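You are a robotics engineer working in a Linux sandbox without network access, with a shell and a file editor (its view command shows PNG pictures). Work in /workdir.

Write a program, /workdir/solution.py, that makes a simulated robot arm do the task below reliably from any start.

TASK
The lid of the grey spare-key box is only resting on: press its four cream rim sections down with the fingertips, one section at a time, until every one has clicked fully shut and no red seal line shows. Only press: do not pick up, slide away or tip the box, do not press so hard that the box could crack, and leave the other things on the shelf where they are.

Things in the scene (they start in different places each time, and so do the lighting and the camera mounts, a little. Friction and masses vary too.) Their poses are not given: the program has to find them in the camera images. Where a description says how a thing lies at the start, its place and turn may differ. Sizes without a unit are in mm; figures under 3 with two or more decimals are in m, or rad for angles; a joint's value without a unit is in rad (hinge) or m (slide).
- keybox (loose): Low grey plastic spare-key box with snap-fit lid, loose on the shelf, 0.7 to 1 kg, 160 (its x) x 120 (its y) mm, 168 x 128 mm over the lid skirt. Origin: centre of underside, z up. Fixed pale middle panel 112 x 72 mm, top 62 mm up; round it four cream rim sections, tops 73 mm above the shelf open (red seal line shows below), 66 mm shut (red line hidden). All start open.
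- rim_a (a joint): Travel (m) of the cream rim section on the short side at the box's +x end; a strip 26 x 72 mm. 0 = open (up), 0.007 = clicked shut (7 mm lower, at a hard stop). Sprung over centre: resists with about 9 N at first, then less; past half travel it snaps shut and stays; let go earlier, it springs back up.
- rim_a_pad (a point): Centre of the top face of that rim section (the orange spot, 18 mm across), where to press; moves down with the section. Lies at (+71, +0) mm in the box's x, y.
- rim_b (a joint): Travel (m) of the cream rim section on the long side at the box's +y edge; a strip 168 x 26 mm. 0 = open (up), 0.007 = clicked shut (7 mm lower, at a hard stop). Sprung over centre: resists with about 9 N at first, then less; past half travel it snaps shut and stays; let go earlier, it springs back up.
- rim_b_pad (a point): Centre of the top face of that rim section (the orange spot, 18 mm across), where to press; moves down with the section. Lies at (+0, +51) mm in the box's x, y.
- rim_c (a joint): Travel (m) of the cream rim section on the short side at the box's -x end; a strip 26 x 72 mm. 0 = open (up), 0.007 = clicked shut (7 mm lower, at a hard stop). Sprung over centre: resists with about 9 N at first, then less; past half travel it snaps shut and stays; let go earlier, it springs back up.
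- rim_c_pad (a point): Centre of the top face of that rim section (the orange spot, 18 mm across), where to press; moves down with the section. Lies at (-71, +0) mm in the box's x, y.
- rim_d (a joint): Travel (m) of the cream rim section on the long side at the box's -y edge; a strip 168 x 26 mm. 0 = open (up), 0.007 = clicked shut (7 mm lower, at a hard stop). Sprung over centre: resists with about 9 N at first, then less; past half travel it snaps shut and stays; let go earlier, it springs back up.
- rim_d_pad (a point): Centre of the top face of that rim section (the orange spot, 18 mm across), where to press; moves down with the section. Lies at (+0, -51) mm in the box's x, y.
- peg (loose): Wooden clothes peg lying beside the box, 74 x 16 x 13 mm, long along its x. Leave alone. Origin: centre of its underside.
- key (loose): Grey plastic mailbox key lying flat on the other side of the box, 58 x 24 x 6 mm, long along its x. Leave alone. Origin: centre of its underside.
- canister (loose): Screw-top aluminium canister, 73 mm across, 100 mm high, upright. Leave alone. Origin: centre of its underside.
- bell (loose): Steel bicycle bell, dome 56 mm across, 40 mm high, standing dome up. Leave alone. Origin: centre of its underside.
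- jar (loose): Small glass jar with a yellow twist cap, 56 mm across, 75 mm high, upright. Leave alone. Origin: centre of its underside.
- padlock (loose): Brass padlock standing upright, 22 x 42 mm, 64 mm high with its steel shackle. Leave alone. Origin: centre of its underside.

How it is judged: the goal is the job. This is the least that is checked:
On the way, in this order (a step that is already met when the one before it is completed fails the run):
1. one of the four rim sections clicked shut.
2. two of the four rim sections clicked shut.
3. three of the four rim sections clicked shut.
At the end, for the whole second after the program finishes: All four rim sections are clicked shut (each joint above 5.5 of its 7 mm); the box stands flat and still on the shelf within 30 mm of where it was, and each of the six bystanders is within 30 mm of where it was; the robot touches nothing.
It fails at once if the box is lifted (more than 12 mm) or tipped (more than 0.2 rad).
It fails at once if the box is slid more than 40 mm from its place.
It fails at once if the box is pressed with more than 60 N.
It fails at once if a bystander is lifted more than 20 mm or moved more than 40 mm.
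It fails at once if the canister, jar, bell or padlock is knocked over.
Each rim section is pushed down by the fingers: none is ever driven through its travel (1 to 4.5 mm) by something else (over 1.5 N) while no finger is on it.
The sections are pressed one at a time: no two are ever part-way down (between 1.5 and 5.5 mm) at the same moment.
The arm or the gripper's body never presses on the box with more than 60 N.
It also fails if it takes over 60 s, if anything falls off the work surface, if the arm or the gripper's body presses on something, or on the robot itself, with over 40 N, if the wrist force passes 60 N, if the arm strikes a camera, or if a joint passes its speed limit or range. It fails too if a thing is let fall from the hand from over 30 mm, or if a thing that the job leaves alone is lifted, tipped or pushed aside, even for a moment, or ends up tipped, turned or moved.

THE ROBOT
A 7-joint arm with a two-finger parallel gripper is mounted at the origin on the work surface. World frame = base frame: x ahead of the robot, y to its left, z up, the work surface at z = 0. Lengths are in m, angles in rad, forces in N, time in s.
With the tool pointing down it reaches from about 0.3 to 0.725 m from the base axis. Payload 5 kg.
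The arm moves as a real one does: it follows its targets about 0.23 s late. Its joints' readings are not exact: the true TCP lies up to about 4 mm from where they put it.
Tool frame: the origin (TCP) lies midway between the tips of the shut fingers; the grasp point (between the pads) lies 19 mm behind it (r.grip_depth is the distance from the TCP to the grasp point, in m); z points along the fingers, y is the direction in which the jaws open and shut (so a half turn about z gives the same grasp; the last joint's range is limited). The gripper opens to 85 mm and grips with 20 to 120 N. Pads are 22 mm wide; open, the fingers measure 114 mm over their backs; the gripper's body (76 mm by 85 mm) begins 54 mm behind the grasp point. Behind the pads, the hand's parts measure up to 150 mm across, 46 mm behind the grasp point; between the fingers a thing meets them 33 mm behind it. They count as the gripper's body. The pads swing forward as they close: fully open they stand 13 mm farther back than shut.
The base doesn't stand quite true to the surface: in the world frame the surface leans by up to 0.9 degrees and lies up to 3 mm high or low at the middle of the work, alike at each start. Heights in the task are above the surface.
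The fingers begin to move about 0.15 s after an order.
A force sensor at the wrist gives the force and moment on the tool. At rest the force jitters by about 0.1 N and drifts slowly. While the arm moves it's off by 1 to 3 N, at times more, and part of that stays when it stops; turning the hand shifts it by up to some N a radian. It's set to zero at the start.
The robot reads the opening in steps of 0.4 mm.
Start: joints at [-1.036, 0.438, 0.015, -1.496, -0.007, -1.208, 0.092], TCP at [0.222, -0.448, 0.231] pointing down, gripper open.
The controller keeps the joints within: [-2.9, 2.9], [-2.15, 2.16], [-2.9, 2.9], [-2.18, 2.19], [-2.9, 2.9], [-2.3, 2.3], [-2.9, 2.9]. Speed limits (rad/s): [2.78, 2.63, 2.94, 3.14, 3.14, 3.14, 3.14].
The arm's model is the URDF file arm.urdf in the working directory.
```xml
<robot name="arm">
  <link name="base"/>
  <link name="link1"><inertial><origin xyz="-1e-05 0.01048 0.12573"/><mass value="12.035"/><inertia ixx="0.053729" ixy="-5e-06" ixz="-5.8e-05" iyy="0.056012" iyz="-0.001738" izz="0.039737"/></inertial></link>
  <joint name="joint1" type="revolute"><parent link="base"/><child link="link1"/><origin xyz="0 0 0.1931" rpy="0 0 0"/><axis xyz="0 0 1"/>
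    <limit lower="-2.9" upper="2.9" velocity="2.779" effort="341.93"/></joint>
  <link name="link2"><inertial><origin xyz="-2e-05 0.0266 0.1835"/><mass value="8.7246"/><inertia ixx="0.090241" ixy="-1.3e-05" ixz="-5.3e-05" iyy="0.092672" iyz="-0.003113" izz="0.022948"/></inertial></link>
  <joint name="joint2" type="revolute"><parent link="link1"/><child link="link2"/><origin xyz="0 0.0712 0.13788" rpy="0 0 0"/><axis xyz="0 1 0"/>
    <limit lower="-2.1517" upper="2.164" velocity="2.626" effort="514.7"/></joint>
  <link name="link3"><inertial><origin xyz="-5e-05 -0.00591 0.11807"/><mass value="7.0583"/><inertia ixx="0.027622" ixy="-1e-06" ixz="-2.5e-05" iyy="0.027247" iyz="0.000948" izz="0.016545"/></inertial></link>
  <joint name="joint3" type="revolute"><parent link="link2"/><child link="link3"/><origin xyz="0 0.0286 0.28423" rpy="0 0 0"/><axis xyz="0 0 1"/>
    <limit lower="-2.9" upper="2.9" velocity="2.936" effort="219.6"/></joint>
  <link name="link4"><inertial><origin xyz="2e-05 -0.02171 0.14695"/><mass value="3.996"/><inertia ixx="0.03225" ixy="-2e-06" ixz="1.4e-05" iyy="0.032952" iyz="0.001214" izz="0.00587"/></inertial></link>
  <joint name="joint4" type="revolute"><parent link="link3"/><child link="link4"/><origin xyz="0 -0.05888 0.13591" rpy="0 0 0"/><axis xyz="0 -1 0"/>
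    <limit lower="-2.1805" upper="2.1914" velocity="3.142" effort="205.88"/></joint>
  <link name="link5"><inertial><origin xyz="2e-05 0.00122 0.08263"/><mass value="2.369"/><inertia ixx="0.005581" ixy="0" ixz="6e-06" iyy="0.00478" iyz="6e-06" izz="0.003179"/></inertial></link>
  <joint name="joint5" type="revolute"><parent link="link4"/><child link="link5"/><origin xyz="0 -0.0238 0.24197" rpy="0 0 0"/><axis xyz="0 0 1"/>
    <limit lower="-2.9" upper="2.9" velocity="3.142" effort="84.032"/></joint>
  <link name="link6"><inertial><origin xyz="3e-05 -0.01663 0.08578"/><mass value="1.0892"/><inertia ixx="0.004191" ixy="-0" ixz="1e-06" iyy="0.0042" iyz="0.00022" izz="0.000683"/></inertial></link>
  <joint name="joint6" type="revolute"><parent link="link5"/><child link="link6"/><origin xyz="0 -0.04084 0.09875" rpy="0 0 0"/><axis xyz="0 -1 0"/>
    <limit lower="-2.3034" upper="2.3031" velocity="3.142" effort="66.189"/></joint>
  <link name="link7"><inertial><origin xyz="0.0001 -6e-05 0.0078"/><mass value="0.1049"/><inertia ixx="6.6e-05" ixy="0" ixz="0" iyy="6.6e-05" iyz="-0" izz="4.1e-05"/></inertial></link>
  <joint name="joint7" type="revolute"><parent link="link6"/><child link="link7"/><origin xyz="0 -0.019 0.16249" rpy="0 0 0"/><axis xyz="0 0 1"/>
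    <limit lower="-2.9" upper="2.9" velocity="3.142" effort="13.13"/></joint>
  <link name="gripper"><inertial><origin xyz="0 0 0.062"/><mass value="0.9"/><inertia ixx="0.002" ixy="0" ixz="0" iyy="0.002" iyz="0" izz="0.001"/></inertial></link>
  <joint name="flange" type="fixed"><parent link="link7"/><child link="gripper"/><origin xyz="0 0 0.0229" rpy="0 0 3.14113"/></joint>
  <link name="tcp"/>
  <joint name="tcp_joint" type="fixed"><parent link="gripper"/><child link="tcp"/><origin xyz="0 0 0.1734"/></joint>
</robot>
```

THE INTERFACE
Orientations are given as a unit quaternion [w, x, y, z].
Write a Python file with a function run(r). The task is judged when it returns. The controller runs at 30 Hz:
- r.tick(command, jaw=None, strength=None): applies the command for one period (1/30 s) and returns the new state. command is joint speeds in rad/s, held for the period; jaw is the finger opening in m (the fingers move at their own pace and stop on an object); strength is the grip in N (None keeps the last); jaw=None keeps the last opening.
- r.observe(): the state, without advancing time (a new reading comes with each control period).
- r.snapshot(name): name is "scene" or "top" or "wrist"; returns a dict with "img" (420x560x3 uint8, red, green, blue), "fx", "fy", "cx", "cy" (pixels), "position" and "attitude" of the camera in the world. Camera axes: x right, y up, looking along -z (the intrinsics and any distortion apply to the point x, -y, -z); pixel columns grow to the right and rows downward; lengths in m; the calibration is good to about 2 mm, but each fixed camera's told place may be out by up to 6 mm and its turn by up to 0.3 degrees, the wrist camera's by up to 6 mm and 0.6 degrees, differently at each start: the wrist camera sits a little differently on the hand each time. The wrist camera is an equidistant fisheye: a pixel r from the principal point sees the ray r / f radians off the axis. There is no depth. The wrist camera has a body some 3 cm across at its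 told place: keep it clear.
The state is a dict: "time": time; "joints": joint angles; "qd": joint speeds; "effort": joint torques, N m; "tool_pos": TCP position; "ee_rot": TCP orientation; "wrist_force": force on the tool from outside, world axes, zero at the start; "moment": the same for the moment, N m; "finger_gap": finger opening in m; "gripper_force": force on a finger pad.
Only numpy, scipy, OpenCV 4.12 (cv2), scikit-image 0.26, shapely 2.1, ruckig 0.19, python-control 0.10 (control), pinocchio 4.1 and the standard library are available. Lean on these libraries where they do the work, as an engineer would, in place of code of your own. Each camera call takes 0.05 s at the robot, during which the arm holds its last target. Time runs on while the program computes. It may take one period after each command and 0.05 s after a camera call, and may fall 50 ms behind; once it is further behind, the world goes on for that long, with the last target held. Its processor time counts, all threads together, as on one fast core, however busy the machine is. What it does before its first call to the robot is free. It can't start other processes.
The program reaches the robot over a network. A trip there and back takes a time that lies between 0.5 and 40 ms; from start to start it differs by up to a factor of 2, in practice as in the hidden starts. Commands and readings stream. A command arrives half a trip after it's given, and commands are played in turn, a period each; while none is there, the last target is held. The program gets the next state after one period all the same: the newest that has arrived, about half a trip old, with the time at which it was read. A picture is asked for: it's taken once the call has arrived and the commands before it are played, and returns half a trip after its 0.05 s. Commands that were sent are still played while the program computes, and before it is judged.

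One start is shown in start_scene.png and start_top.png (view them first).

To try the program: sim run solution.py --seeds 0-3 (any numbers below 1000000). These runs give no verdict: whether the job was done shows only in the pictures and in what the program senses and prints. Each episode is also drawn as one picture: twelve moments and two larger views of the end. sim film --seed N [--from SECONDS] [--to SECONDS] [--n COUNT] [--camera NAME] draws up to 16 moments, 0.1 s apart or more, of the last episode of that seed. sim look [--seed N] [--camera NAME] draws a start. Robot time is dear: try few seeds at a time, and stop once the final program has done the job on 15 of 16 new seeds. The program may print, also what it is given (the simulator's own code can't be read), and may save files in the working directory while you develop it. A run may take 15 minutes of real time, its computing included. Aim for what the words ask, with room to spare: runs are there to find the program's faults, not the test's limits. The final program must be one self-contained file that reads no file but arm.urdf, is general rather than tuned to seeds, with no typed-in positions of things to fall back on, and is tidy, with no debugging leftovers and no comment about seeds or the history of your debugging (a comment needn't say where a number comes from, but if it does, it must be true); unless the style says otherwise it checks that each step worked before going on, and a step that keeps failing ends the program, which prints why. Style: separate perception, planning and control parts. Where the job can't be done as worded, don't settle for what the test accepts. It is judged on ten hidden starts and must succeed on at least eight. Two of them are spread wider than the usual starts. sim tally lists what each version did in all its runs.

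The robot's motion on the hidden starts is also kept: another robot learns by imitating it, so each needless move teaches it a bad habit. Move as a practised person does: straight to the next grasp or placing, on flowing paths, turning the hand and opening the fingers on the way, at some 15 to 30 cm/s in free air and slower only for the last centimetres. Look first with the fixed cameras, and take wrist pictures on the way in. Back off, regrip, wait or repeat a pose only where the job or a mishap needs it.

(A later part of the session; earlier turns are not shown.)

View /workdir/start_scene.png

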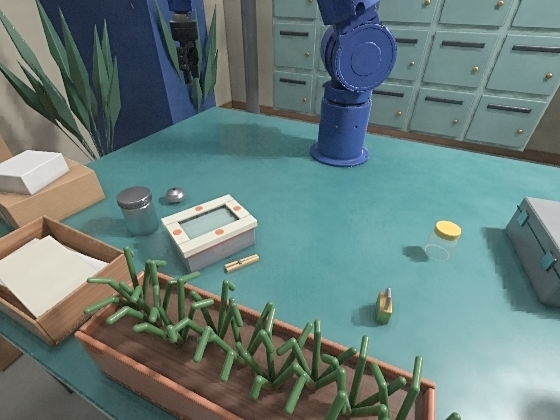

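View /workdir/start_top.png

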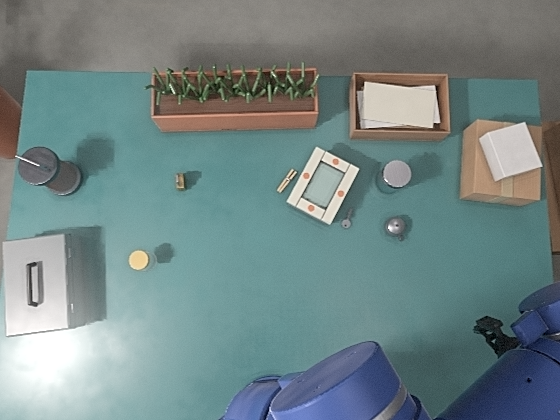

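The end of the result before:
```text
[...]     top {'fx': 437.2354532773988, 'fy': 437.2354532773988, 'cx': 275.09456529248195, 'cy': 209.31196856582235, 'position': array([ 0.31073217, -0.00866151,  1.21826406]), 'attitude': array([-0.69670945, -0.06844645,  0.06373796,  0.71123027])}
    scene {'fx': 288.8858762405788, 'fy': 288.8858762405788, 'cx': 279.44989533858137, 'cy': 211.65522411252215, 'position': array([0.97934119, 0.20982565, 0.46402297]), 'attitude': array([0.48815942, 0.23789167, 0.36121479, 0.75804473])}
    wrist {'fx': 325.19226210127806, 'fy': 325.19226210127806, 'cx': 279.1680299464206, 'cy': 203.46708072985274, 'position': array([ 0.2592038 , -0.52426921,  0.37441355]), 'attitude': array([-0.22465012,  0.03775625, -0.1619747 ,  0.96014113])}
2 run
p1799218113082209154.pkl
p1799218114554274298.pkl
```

```bash
cd /workdir; cat > a.py <<'E'
import pickle,glob,cv2,numpy as np
from scipy.spatial.transform import Rotation as R
fs=sorted(glob.glob('data/p*.pkl'))
d=pickle.load(open(fs[0],'rb'));e=pickle.load(open(fs[1],'rb'))
def rot(q): return R.from_quat(np.roll(q,-1)).as_matrix()
Rt=rot(d['s']['ee_rot']);print(Rt); print(Rt.T@(d['wrist']['position']-d['s']['tool_pos']),Rt.T@rot(d['wrist']['attitude']))
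def bp(c,u,v,z):
    r=rot(c['attitude'])@np.array([(u-c['cx'])/c['fx'],-(v-c['cy'])/c['fy'],-1]);return c['position']+r*(z-c['position'][2])/r[2]
for n,u,v,z in [('box',323,185,.073),('planter foot',235,130,0),('planter rim',235,113,.1),('plant',235,98,.18),('card',460,200,0.),('grinder',60,180,0),('tool',105,270,0)]: print(n,bp(d['top'],u,v,z))
up=lambda a,k:cv2.resize(a[...,::-1],None,fx=k,fy=k,interpolation=cv2.INTER_CUBIC)
cv2.imwrite('m1.png',np.vstack([np.hstack([up(d['scene']['img'][180:280,150:290],4),up(d['top']['img'][135:235,255:395],4)]),np.hstack([up(d['wrist']['img'],1),up(e['wrist']['img'],1)])]))
E
python3 a.py
```

View /workdir/m1.png

```text
[[ 4.43887395e-01 -8.96082391e-01 -5.73314618e-04]
 [-8.96081601e-01 -4.43887765e-01  1.19016055e-03]
 [-1.32096925e-03 -1.45605842e-05 -9.99999127e-01]]
[ 0.08503701  0.00043534 -0.14375937] [[-2.95363371e-04  9.45109797e-01  3.26752787e-01]
 [ 9.99999923e-01  1.94699736e-04  3.40779711e-04]
 [ 2.58455563e-04  3.26752863e-01 -9.45109782e-01]]
box [ 0.59157609 -0.13341621  0.073     ]
planter foot [0.78131878 0.11029878 0.        ]
planter rim [0.79141279 0.10039998 0.1       ]
plant [0.79752104 0.09248636 0.18      ]
card [ 0.55721619 -0.52781268  0.        ]
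grinder [0.64093457 0.6158734  0.        ]
tool [0.38048505 0.47205632 0.        ]
```

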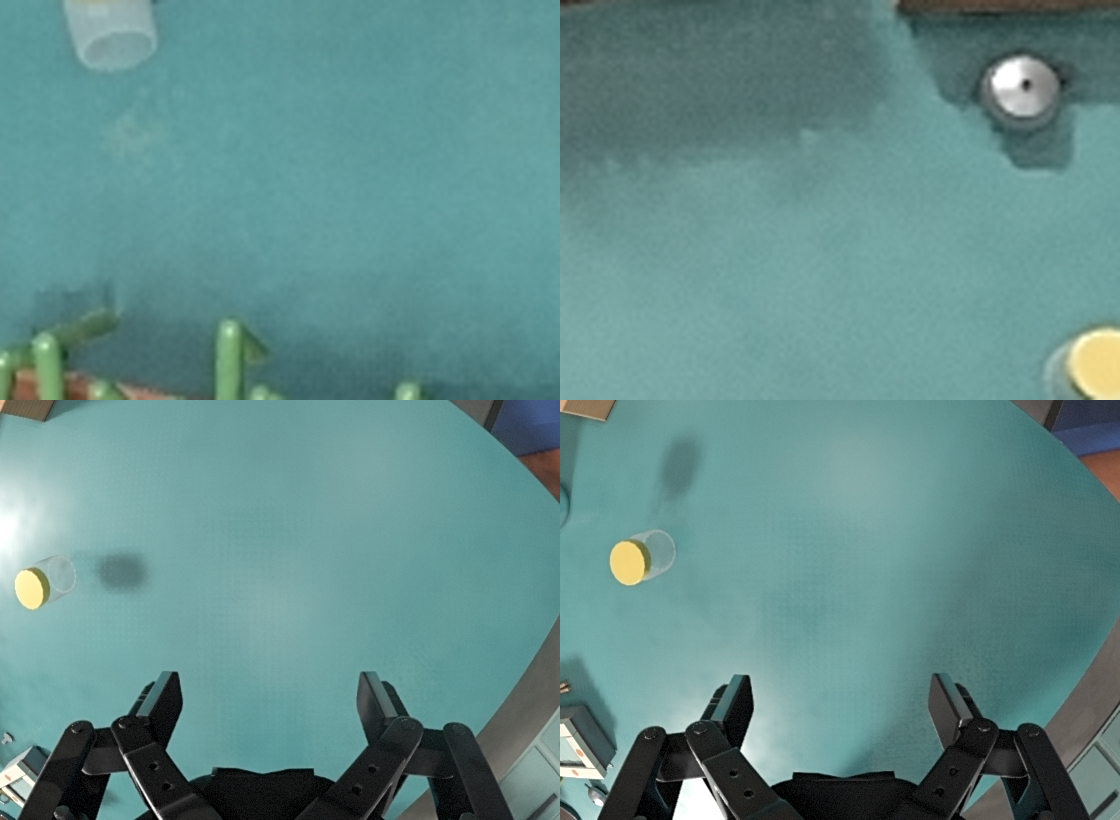

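```bash
cd /workdir; cat > exp.py <<'E'
import numpy as np, pickle, time, cv2, pinocchio as pin
from scipy.spatial.transform import Rotation as R
def rot(q): return R.from_quat(np.roll(q,-1)).as_matrix()
m=pin.buildModelFromUrdf('arm.urdf');D=m.createData();F=m.getFrameId('tcp')
def fk(q):
    pin.framesForwardKinematics(m,D,q);return D.oMf[F].copy()
def ik(q,p,Rm):
    q=q.copy()
    for i in range(3):
        T=fk(q);e=np.r_[p-T.translation,pin.log3(Rm@T.rotation.T)]
        J=pin.computeFrameJacobian(m,D,q,F,pin.LOCAL_WORLD_ALIGNED)
        q+=J.T@np.linalg.solve(J@J.T+1e-6*np.eye(6),e)
    return q
def bp(c,u,v,z):
    r=rot(c['attitude'])@np.array([(u-c['cx'])/c['fx'],-(v-c['cy'])/c['fy'],-1]);return c['position']+r*(z-c['position'][2])/r[2]
def run(r):
    s=r.observe();q=s['joints'].copy();T=fk(q);Rm=T.rotation;p=T.translation.copy()
    log=[];pics=[]
    def snap(n):
        c=r.snapshot(n);c['name']=n;c['s']=r.observe();c['i']=len(log);pics.append(c);return c
    c=snap('top');snap('scene');snap('wrist')
    lab=cv2.cvtColor(c['img'],cv2.COLOR_RGB2LAB).astype(np.float32)
    cream=cv2.morphologyEx(lab[...,0],cv2.MORPH_CLOSE,np.ones((11,11)))
    n,l,st,ce=cv2.connectedComponentsWithStats(((lab[...,1]>142)&(cream>190)).astype(np.uint8))
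    P=np.array([bp(c,*ce[i],.073) for i in range(1,n) if 15<st[i,4]<70])
    P=P[(abs(P[:,1])<.28)&(P[:,0]<.72)];print(P)
    if len(P)!=4:
        pickle.dump((log,pics),open('data/exp.pkl','wb'));return
    C=P.mean(0);P=P[np.argsort(np.arctan2(*(P-C)[:,1::-1].T))]
    def step(pn):
        nonlocal q,p,s
        qn=ik(q,pn,Rm);s=r.tick((qn-q)*30,jaw=0.,strength=40);q=qn;p=pn.copy();log.append((p,q,s))
    def move(g,t,sn=()):
        a=p.copy();N=int(t*30)
        for k in range(1,N+1):
            u=k/N;step(a+(g-a)*u**3*(10-15*u+6*u*u))
            if k in sn: snap('wrist')
    move(C+[0,0,.12],3,(50,62,75));move(p,.6);snap('wrist')
    for k,v in enumerate((.004,.008,.008,.012)):
        move(P[k]+[0,0,.012],1.);move(p,.5);snap('wrist');f0=s['wrist_force'][2]
        while p[2]>.055:
            step(p-[0,0,v/30])
            if s['wrist_force'][2]-f0>(18 if k==0 else 13):break
        move(p,.5 if k==0 else .1)
        move(P[k]+[0,0,.025],.7);snap('wrist');snap('scene')
    move(C+[0,0,.1],1);move(p,.5)
    for n in('top','scene','wrist'):snap(n)
    pickle.dump((log,pics),open('data/exp.pkl','wb'))
E
sim run exp.py --seeds 2; python3 -c "import matplotlib"
```

```text
seed 2: stopped at 0.15 s: the program stopped with an error, or used up its computing time (0.15 s)
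  peaks (forces smoothed over 0.04 s; joint_speed as a share of its limit): {'wrist_N': 0.01, 'joint_speed': 0.0}
  printed:
    Traceback (most recent call last):
      File "/workdir/exp.py", line 26, in run
        P=P[(abs(P[:,1])<.28)&(P[:,0]<.72)];print(P)
                 ~^^^^^
    IndexError: too many indices for array: array is 1-dimensional, but 2 were indexed
1 run
```

```bash
cd /workdir; cat > a.py <<'E'
import cv2,numpy as np
def spots(img,size):
    f=img.astype(np.float32)
    red=(f[...,0]-f[...,1])/(f[...,0]+20)
    return red
ims=[cv2.imread(f'pics/look_{i}.png')[...,::-1] for i in list(range(10,19))]
cs=[(206,227),(298,195),(310,187),(307,200),(220,205),(250,173),(229,183),(230,220),(249,229)]
rows=[]
for im,(u,v) in zip(ims,cs):
    c=im[v-45:v+45,u-45:u+45];r=spots(c,0)
    k=np.unravel_index(np.argmax(cv2.blur(r,(3,3))),r.shape);print(c[k],r[k],np.percentile(c.reshape(-1,3),90,axis=0))
    rows.append(cv2.resize(np.vstack([c[...,::-1],cv2.cvtColor(np.clip(r*600,0,255).astype(np.uint8),cv2.COLOR_GRAY2BGR)]),None,fx=2,fy=2))
sc=[cv2.resize(cv2.imread(f'pics/look_{i}.png')[v-50:v+50,u-67:u+68],None,fx=4,fy=4,interpolation=cv2.INTER_CUBIC) for i,u,v in((1,358,235),(2,251,222),(8,330,235))]
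cv2.imwrite('m1.png',np.vstack([np.hstack(rows),np.hstack(sc)]))
E
python3 a.py; python3 -c "import matplotlib"
```

View /workdir/m1.png

```text
[238 170 136] 0.2635659 [252. 247. 229.]
[199 141 109] 0.2648402 [217. 211. 198.]
[219 155 120] 0.26778242 [239. 234. 218.]
[215 147 116] 0.28936172 [235. 229. 213.]
[215 149 120] 0.28085107 [232. 228. 214.]
[206 151 119] 0.24336283 [218. 214. 199.]
[227 162 126] 0.2631579 [244. 239. 225.]
[211 151 116] 0.25974026 [228. 224. 208.]
[220 152 117] 0.28333333 [239. 232. 215.]
```

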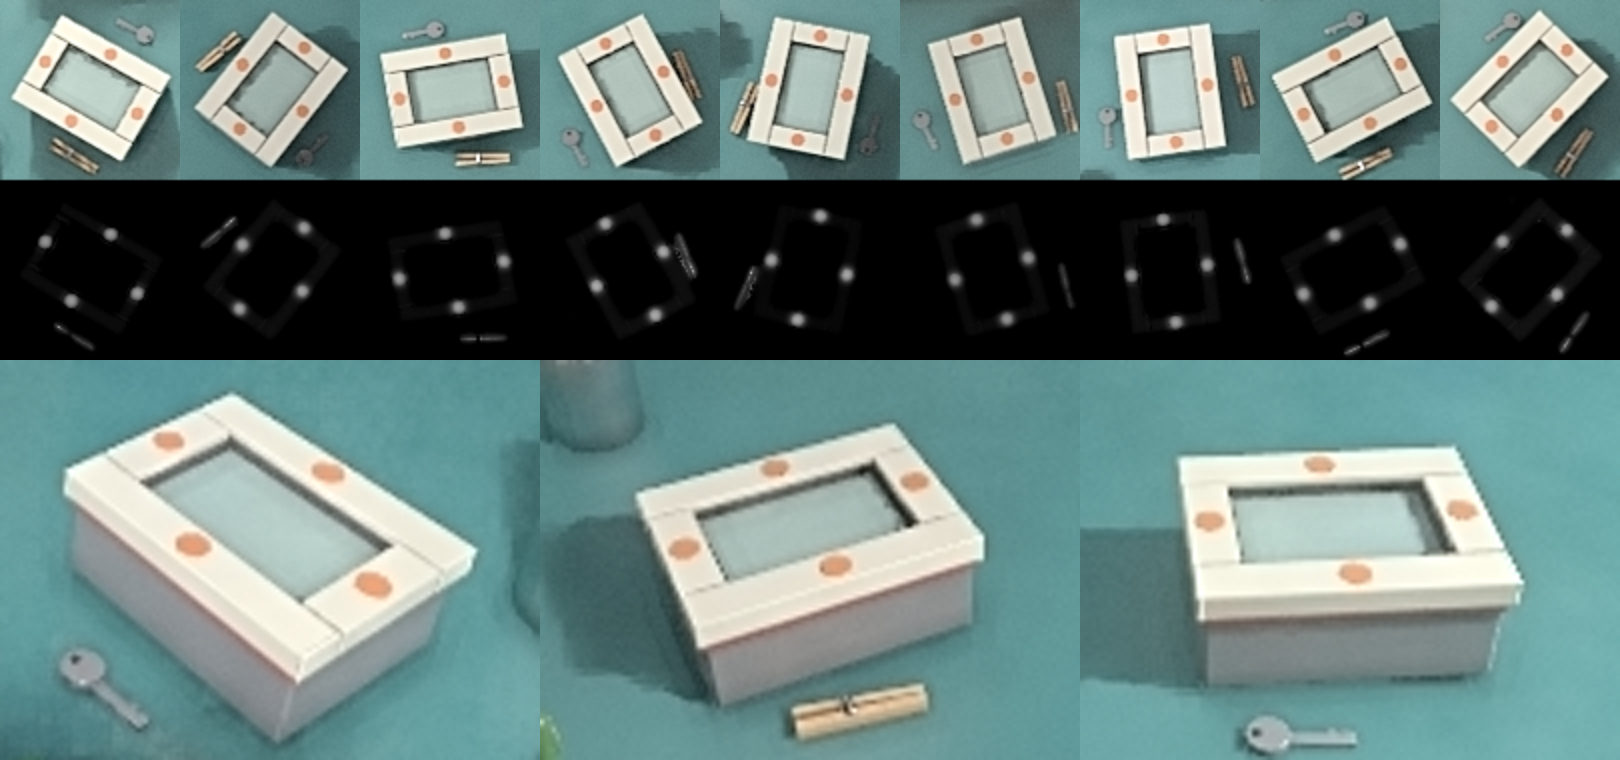

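```bash
cd /workdir; python3 - <<'E'
s=open('exp.py').read()
a=s.index("    lab=cv2");b=s.index("    if len(P)!=4")
s=s[:a]+'''    f=c['img'].astype(np.float32);red=(f[...,0]-f[...,1])/(f[...,0]+20)
    n,l,st,ce=cv2.connectedComponentsWithStats(((red>.16)&(f[...,0]>150)).astype(np.uint8))
    P=np.array([bp(c,*ce[i],.073) for i in range(1,n) if 15<st[i,4]<70 and max(st[i,2:4])<10]).reshape(-1,3)
    P=P[(abs(P[:,1])<.28)&(P[:,0]<.72)];print(P)
'''+s[b:]
open('exp.py','w').write(s)
E
sim run exp.py --seeds 2
```

```text
seed 2: ran (29.25 s, 0.08 s of it while the program computed)
  peaks (forces smoothed over 0.04 s; joint_speed as a share of its limit): {'wrist_N': 55.55, 'joint_speed': 0.22}
  printed:
    [[ 0.63604229 -0.12190776  0.073     ]
     [ 0.61104506 -0.03811312  0.073     ]
     [ 0.54846261 -0.11948109  0.073     ]
     [ 0.52236976 -0.03528035  0.073     ]]
seed 2 drawn, picture: /workdir/pics/film_4_2.png
1 run
```

```bash
cd /workdir; cat > a.py <<'E'
import pickle,numpy as np,cv2,matplotlib;matplotlib.use('Agg');import matplotlib.pyplot as plt
log,pics=pickle.load(open('data/exp.pkl','rb'))
t=np.array([l[2]['time'] for l in log]);pc=np.array([l[0] for l in log]);p=np.array([l[2]['tool_pos'] for l in log]);f=np.array([l[2]['wrist_force'] for l in log])
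fig,a=plt.subplots(3,1,figsize=(16,12))
a[0].plot(t,pc[:,2],t,p[:,2]);a[0].set_ylim(.055,.1);a[0].grid();a[1].plot(t,f);a[1].grid();a[1].set_ylim(-5,25);a[2].plot(p[:,2],f[:,2],'.-');a[2].set_xlim(.06,.085);a[2].grid();plt.tight_layout();plt.savefig('m1.png')
w=[c['img'][...,::-1] for c in pics if c['name']=='wrist'];print(len(w))
cv2.imwrite('m2.png',np.vstack([np.hstack([w[i] for i in r]) for r in ((1,2,3),(4,5,6),(7,9,13))]))
for c in pics: print(c['name'],c['i'],c['s']['time'],c['position'],c['s']['tool_pos'],c['s']['finger_gap'])
np.set_printoptions(precision=2,suppress=True)
for i in range(len(t)):
    if i>140 and p[i,2]<.0775 and t[i]<16: print(round(t[i],3),pc[i,2:]*1e3,p[i]*1e3,f[i])
E
python3 a.py
```

View /workdir/m1.png

View /workdir/m2.png

View /workdir/pics/film_4_2.png

```text
14
top 0 0.05 [0.32212186 0.00827204 1.22372602] [ 0.22175861 -0.44769572  0.23076162] 0.085314
scene 0 0.1 [0.99567724 0.23729834 0.48839906] [ 0.22174734 -0.44771127  0.23077345] 0.085314
wrist 0 0.15 [ 0.25919793 -0.52426832  0.37441937] [ 0.22176348 -0.44771181  0.23078122] 0.085314
wrist 50 1.875 [ 0.42440611 -0.35179024  0.36114767] [ 0.39786402 -0.26336502  0.2158944 ] 0.0
wrist 62 2.325 [ 0.50975235 -0.26504097  0.35290373] [ 0.48421905 -0.17884697  0.20743341] 0.0
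wrist 75 2.8083 [ 0.5805994  -0.19123165  0.3453103 ] [ 0.55043052 -0.10901161  0.2002807 ] 0.0
wrist 108 3.9583 [ 0.61698663 -0.15549861  0.33735597] [ 0.57977673 -0.0789331   0.19363025] 0.0
wrist 153 5.5083 [ 0.58682708 -0.19554562  0.23030403] [ 0.54958181 -0.11929019  0.08644928] 0.0
wrist 344 11.925 [ 0.58479119 -0.19734991  0.23163405] [ 0.54839943 -0.12115762  0.09219425] 0.0
scene 344 11.9833 [0.99567724 0.23729834 0.48839906] [ 0.54939028 -0.12036373  0.09567649] 0.0
wrist 389 13.5333 [ 0.67357661 -0.19858223  0.23031515] [ 0.63646837 -0.12204692  0.08629469] 0.0
wrist 489 16.9167 [ 0.67205097 -0.20089837  0.23012035] [ 0.63540693 -0.12483333  0.09094731] 0.0
scene 489 16.9667 [0.99567724 0.23729834 0.48839906] [ 0.63650184 -0.12358357  0.09449814] 0.0
wrist 534 18.5167 [ 0.6487435  -0.11553804  0.22917148] [ 0.61155242 -0.03877641  0.08550271] 0.0
wrist 634 21.9 [ 0.6474589  -0.11652048  0.23076266] [ 0.6108673  -0.04049998  0.09143948] 0.0
scene 634 21.9583 [0.99567724 0.23729834 0.48839906] [ 0.6118401  -0.03923837  0.09525722] 0.0
wrist 679 23.5083 [ 0.56040661 -0.11172774  0.22851106] [ 0.52285874 -0.03517421  0.08487016] 0.0
wrist 757 26.1583 [ 0.5585932  -0.11300992  0.2308474 ] [ 0.52213161 -0.03727851  0.09153517] 0.0
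scene 757 26.2083 [0.99567724 0.23729834 0.48839906] [ 0.52303732 -0.03687235  0.09481544] 0.0
top 802 27.7583 [0.32212186 0.00827204 1.22372602] [ 0.57974992 -0.07819629  0.17378068] 0.0
scene 802 27.8083 [0.99567724 0.23729834 0.48839906] [ 0.57978779 -0.07822191  0.17377643] 0.0
wrist 802 27.8667 [ 0.61705712 -0.1547481   0.31747863] [ 0.57981109 -0.07825114  0.17374798] 0.0
7.742 [76.07] [ 548.77 -120.15   77.47] [-0.14 -0.15 -0.  ]
7.775 [75.93] [ 548.77 -120.21   77.34] [ 0.04  0.09 -0.  ]
7.808 [75.8] [ 548.76 -120.21   77.21] [-0.14 -0.12  0.06]
7.842 [75.67] [ 548.77 -120.24   77.08] [-0.49 -0.31 -0.18]
7.875 [75.53] [ 548.78 -120.26   76.94] [-0.21 -0.24  0.11]
7.908 [75.4] [ 548.77 -120.29   76.82] [-0.19 -0.    0.12]
7.942 [75.27] [ 548.75 -120.34   76.68] [ 0.03 -0.19 -0.03]
7.975 [75.13] [ 548.77 -120.34   76.56] [-0.11 -0.16  0.32]
8.008 [75.] [ 548.77 -120.37   76.43] [-0.02  0.03  0.31]
8.042 [74.87] [ 548.76 -120.37   76.3 ] [0.03 0.09 0.19]
8.075 [74.73] [ 548.76 -120.38   76.15] [-0.17  0.02  0.48]
8.108 [74.6] [ 548.76 -120.41   76.03] [0.19 0.03 0.4 ]
8.142 [74.47] [ 548.73 -120.41   75.88] [-0.04  0.05  0.33]
8.175 [74.33] [ 548.77 -120.44   75.79] [-0.03 -0.24  0.18]
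8.208 [74.2] [ 548.74 -120.47   75.62] [-0.11 -0.07  0.02]
8.242 [74.07] [ 548.75 -120.48   75.49] [-0.11 -0.1   0.08]
8.275 [73.93] [ 548.76 -120.39   75.36] [-0.09 -0.28  0.08]
8.308 [73.8] [ 548.8  -120.21   75.23] [-0.05  0.2  -0.06]
8.342 [73.67] [ 548.84 -120.05   75.11] [-0.09 -0.01  0.17]
8.375 [73.53] [ 548.87 -119.88   74.96] [-0.19  0.02 -0.  ]
8.408 [73.4] [ 548.92 -119.74   74.84] [ 0.28 -0.1   0.28]
8.442 [73.27] [ 548.94 -119.65   74.7 ] [ 0.29 -0.42  0.02]
8.475 [73.13] [ 548.94 -119.58   74.55] [ 0.38 -0.26  0.15]
8.508 [73.] [ 548.97 -119.54   74.42] [-0.02 -0.25 -0.13]
8.542 [72.87] [ 548.97 -119.53   74.3 ] [0.29 0.03 0.1 ]
8.575 [72.73] [ 548.94 -119.53   74.13] [ 0.21 -0.13 -0.24]
8.608 [72.6] [ 548.95 -119.58   74.02] [ 0.13 -0.19  0.4 ]
8.642 [72.47] [ 548.98 -119.58   73.94] [-0.2   0.39  4.59]
8.675 [72.33] [ 548.98 -119.59   73.88] [-0.74  1.52  7.96]
8.708 [72.2] [ 548.99 -119.61   73.83] [-1.1  1.5  7.6]
8.742 [72.07] [ 549.01 -119.6    73.78] [-1.5   1.71  7.46]
8.775 [71.93] [ 549.03 -119.6    73.71] [-1.91  1.63  7.72]
8.808 [71.8] [ 549.02 -119.61   73.61] [-2.02  1.56  7.6 ]
8.842 [71.67] [ 549.04 -119.63   73.54] [-2.52  1.98  7.57]
8.875 [71.53] [ 549.04 -119.63   73.41] [-2.52  2.04  6.91]
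8.908 [71.4] [ 549.07 -119.61   73.28] [-2.92  2.38  6.94]
8.942 [71.27] [ 549.07 -119.62   73.17] [-3.07  2.31  6.57]
8.975 [71.13] [ 549.06 -119.62   73.  ] [-1.8   1.65  6.44]
9.008 [71.] [ 549.01 -119.6    72.76] [-1.62  1.37  5.94]
9.042 [70.87] [ 548.99 -119.59   72.55] [-0.64  0.72  5.42]
9.075 [70.73] [ 549.02 -119.61   72.39] [-0.8   0.91  5.09]
9.108 [70.6] [ 549.02 -119.59   72.25] [-0.67  1.17  4.62]
9.142 [70.47] [ 549.02 -119.62   72.09] [-0.32  1.01  4.19]
9.175 [70.33] [ 548.99 -119.62   71.93] [-0.44  1.07  3.71]
9.208 [70.2] [ 549.01 -119.59   71.78] [-0.27  0.78  3.31]
9.242 [70.07] [ 549.01 -119.6    71.61] [-0.21  1.2   2.78]
9.275 [69.93] [ 548.98 -119.67   71.43] [0.2  2.3  2.34]
9.308 [69.8] [ 548.97 -119.75   71.25] [0.33 1.96 2.19]
9.342 [69.67] [ 548.96 -119.74   71.08] [0.33 1.57 1.8 ]
9.375 [69.53] [ 548.96 -119.76   70.89] [0.36 0.84 1.24]
9.408 [69.4] [ 548.97 -119.81   70.77] [0.2  0.56 0.84]
9.442 [69.27] [ 548.92 -119.82   70.61] [ 0.41 -0.06  0.39]
9.475 [69.13] [ 548.89 -119.79   70.44] [ 0.22 -0.15  0.07]
9.508 [69.] [ 548.89 -119.78   70.31] [ 0.02 -0.34  0.17]
9.542 [68.87] [ 548.86 -119.78   70.17] [ 0.04 -0.32 -0.12]
9.575 [68.73] [ 548.86 -119.77   70.03] [ 0.   -0.55  0.04]
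9.608 [68.6] [ 548.91 -119.62   69.91] [ 0.02 -0.11  0.19]
9.642 [68.47] [ 548.95 -119.48   69.8 ] [ 0.26 -0.41  0.47]
9.675 [68.33] [ 549.01 -119.3    69.66] [-0.03  0.12  0.31]
9.708 [68.2] [ 549.05 -119.19   69.55] [ 0.26 -0.32  0.15]
9.742 [68.07] [ 549.09 -119.06   69.43] [ 0.28 -0.21  0.07]
9.775 [67.93] [ 549.09 -119.03   69.31] [ 0.19 -0.05  0.1 ]
9.808 [67.8] [ 549.05 -119.17   69.19] [ 0.09 -0.07 -0.16]
9.842 [67.67] [ 548.96 -119.41   69.08] [ 0.01 -0.28  0.16]
9.875 [67.53] [ 548.88 -119.67   68.99] [-0.12 -0.19  0.03]
9.908 [67.4] [ 548.79 -119.84   68.87] [-0.06 -0.43  0.14]
9.942 [67.27] [ 548.77 -119.91   68.73] [-0.08 -0.52  0.13]
9.975 [67.13] [ 548.77 -119.93   68.6 ] [ 0.24 -0.4   0.15]
10.008 [67.] [ 548.79 -119.92   68.47] [-0.09 -0.03  0.22]
10.042 [66.87] [ 548.78 -119.88   68.33] [-0.12  0.15  0.26]
10.075 [66.73] [ 548.78 -119.88   68.19] [-0.06 -0.28  0.01]
10.108 [66.6] [ 548.78 -119.85   68.05] [ 0.03 -0.12 -0.12]
10.142 [66.47] [ 548.79 -119.81   67.91] [ 0.06 -0.02 -0.08]
10.175 [66.33] [ 548.8  -119.81   67.79] [0.07 0.11 0.08]
10.208 [66.2] [ 548.78 -119.78   67.62] [-0.12 -0.18 -0.01]
10.242 [66.07] [ 548.82 -119.93   67.55] [-0.03 -0.33  0.26]
10.275 [65.93] [ 548.83 -120.1    67.43] [ 0.12 -0.22 -0.17]
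10.308 [65.8] [ 548.83 -120.08   67.28] [ 0.13 -0.15 -0.03]
10.342 [65.67] [ 548.84 -120.06   67.14] [-0.08 -0.2   0.22]
10.375 [65.53] [ 548.85 -120.04   67.02] [-0.2  -0.05  0.07]
10.408 [65.4] [ 548.85 -120.02   66.88] [-0.12 -0.11  2.08]
10.442 [65.27] [ 548.88 -120.05   66.8 ] [-0.49 -0.09  6.07]
10.475 [65.13] [ 548.9  -120.03   66.76] [-1.14 -0.06  8.77]
10.508 [65.] [ 548.91 -120.03   66.74] [-1.64  0.15 11.16]
10.542 [64.87] [ 548.92 -120.01   66.71] [-2.32  0.17 12.23]
10.575 [64.73] [ 548.93 -120.03   66.7 ] [-2.63  0.28 13.55]
10.608 [64.6] [ 548.92 -120.05   66.66] [-3.33  0.26 15.37]
10.642 [64.47] [ 548.95 -120.     66.64] [-3.92  0.46 17.75]
10.675 [64.33] [ 548.93 -120.     66.59] [-4.17  0.61 20.03]
10.708 [64.33] [ 548.95 -120.05   66.59] [-4.75  0.73 22.49]
10.742 [64.33] [ 548.97 -120.05   66.54] [-5.67  0.89 24.77]
10.775 [64.33] [ 548.97 -120.05   66.51] [-5.98  0.94 26.96]
10.808 [64.33] [ 549.   -120.05   66.51] [-6.43  1.06 28.59]
10.842 [64.33] [ 548.99 -120.04   66.49] [-6.81  0.77 29.7 ]
10.875 [64.33] [ 549.   -120.09   66.48] [-7.39  3.13 30.04]
10.908 [64.33] [ 548.99 -120.12   66.48] [-7.27  3.85 30.39]
10.942 [64.33] [ 548.98 -120.09   66.47] [-7.36  4.02 31.09]
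10.975 [64.33] [ 548.97 -120.09   66.46] [-7.09  3.92 31.66]
11.008 [64.33] [ 549.   -120.12   66.47] [-7.31  3.96 31.93]
11.042 [64.33] [ 548.97 -120.12   66.46] [-7.22  4.19 31.88]
11.075 [64.33] [ 548.97 -120.1    66.43] [-7.11  3.99 31.77]
11.108 [64.33] [ 548.99 -120.11   66.46] [-7.25  4.04 31.88]
11.142 [64.33] [ 549.01 -120.11   66.48] [-7.11  3.88 31.63]
11.175 [64.33] [ 548.98 -120.08   66.45] [-7.29  3.88 31.79]
11.208 [64.37] [ 548.98 -120.12   66.46] [-7.19  3.78 31.86]
11.242 [64.58] [ 548.98 -120.1    66.46] [-7.26  3.91 31.86]
11.275 [65.12] [ 548.98 -120.11   66.45] [-7.36  4.06 31.96]
11.308 [66.05] [ 548.99 -120.09   66.46] [-7.21  3.87 32.03]
11.342 [67.41] [ 548.99 -120.11   66.46] [-7.31  4.   31.58]
11.375 [69.2] [ 548.97 -120.09   66.46] [-7.31  3.99 31.68]
11.408 [71.4] [ 548.99 -120.12   66.46] [-7.31  4.02 31.84]
11.442 [73.93] [ 548.99 -120.11   66.46] [-7.29  3.71 31.62]
11.475 [76.72] [ 548.98 -120.12   66.46] [-7.44  3.67 31.84]
11.508 [79.67] [ 549.   -120.11   66.47] [-7.35  3.96 31.86]
11.542 [82.67] [ 548.98 -120.13   66.47] [-7.22  3.98 31.85]
11.575 [85.61] [ 548.88 -120.1    66.53] [-1.45  2.87 25.17]
11.608 [88.4] [ 548.58 -120.09   66.84] [5.7  1.25 3.67]
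11.642 [90.93] [ 547.32 -120.16   67.55] [ 0.58 -0.08 -0.7 ]
11.675 [93.13] [ 545.63 -120.22   68.7 ] [-0.48 -0.26 -1.16]
11.708 [94.92] [ 544.2  -120.41   70.47] [-0.33  0.53 -0.55]
11.742 [96.29] [ 543.57 -120.72   73.08] [-0.47  0.52 -0.15]
11.775 [97.22] [ 543.84 -121.23   76.44] [-0.23 -0.03 -0.1 ]
14.8 [74.87] [ 636.98 -121.33   77.32] [-0.13 -0.06  0.07]
14.833 [74.6] [ 636.99 -121.28   77.05] [-0.11 -0.    0.07]
14.867 [74.33] [ 636.95 -121.28   76.75] [ 0.16 -0.09 -0.03]
14.9 [74.07] [ 636.97 -121.23   76.47] [0.07 0.01 0.28]
14.933 [73.8] [ 636.94 -121.17   76.16] [-0.05  0.05 -0.2 ]
14.967 [73.53] [ 636.95 -121.15   75.9 ] [-0.33 -0.2   0.23]
15.0 [73.27] [ 636.95 -121.14   75.62] [-0.08  0.08  0.17]
15.033 [73.] [ 636.94 -121.09   75.32] [-0.05 -0.28  0.27]
15.067 [72.73] [ 636.94 -121.05   75.05] [-0.21 -0.03  0.46]
15.1 [72.47] [ 636.96 -121.06   74.8 ] [-0.57  0.4   1.04]
15.133 [72.2] [ 637.   -121.07   74.58] [-0.76  2.23  7.1 ]
15.167 [71.93] [ 636.96 -121.24   74.41] [-0.88  6.1   6.17]
15.2 [71.67] [ 636.99 -121.45   74.25] [-0.22  5.83  5.92]
15.233 [71.4] [ 636.98 -121.61   74.07] [-0.47  5.45  5.61]
15.267 [71.13] [ 637.01 -121.71   73.85] [-0.23  4.7   5.05]
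15.3 [70.87] [ 637.01 -121.72   73.58] [-0.05  4.82  4.67]
15.333 [70.6] [ 637.   -121.77   73.31] [0.03 4.08 4.22]
15.367 [70.33] [ 636.99 -121.83   73.01] [0.6  3.17 3.4 ]
15.4 [70.07] [ 636.94 -121.97   72.69] [0.84 1.86 2.58]
15.433 [69.8] [ 636.79 -122.16   72.33] [0.78 0.93 1.72]
15.467 [69.53] [ 636.58 -122.37   71.97] [0.18 0.14 0.79]
15.5 [69.27] [ 636.33 -122.68   71.61] [-0.3   0.46  0.41]
15.533 [69.] [ 636.15 -123.06   71.29] [-0.28 -0.22  0.08]
15.567 [68.73] [ 636.07 -123.29   70.96] [-0.13  0.34  0.42]
15.6 [68.47] [ 636.03 -123.36   70.65] [-0.41 -0.17  0.26]
15.633 [68.2] [ 636.02 -123.37   70.38] [-0.23  0.22  0.31]
15.667 [67.93] [ 636.07 -123.33   70.14] [0.29 0.33 0.37]
15.7 [67.67] [ 636.11 -123.31   69.89] [0.09 0.08 0.43]
15.733 [67.4] [ 636.18 -123.27   69.68] [0.13 0.05 0.62]
15.767 [67.13] [ 636.2  -123.21   69.44] [0.02 0.4  0.52]
15.8 [66.87] [ 636.25 -123.18   69.21] [0.07 0.25 0.54]
15.833 [66.6] [ 636.25 -123.15   68.96] [-0.03  0.07  0.44]
15.867 [66.33] [ 636.28 -123.11   68.71] [-0.21  0.39  0.31]
15.9 [66.07] [ 636.29 -123.03   68.44] [0.15 0.16 0.17]
15.933 [65.8] [ 636.34 -122.86   68.18] [0.18 0.33 0.43]
15.967 [65.53] [ 636.41 -122.58   67.92] [ 0.27 -0.36  0.15]
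```

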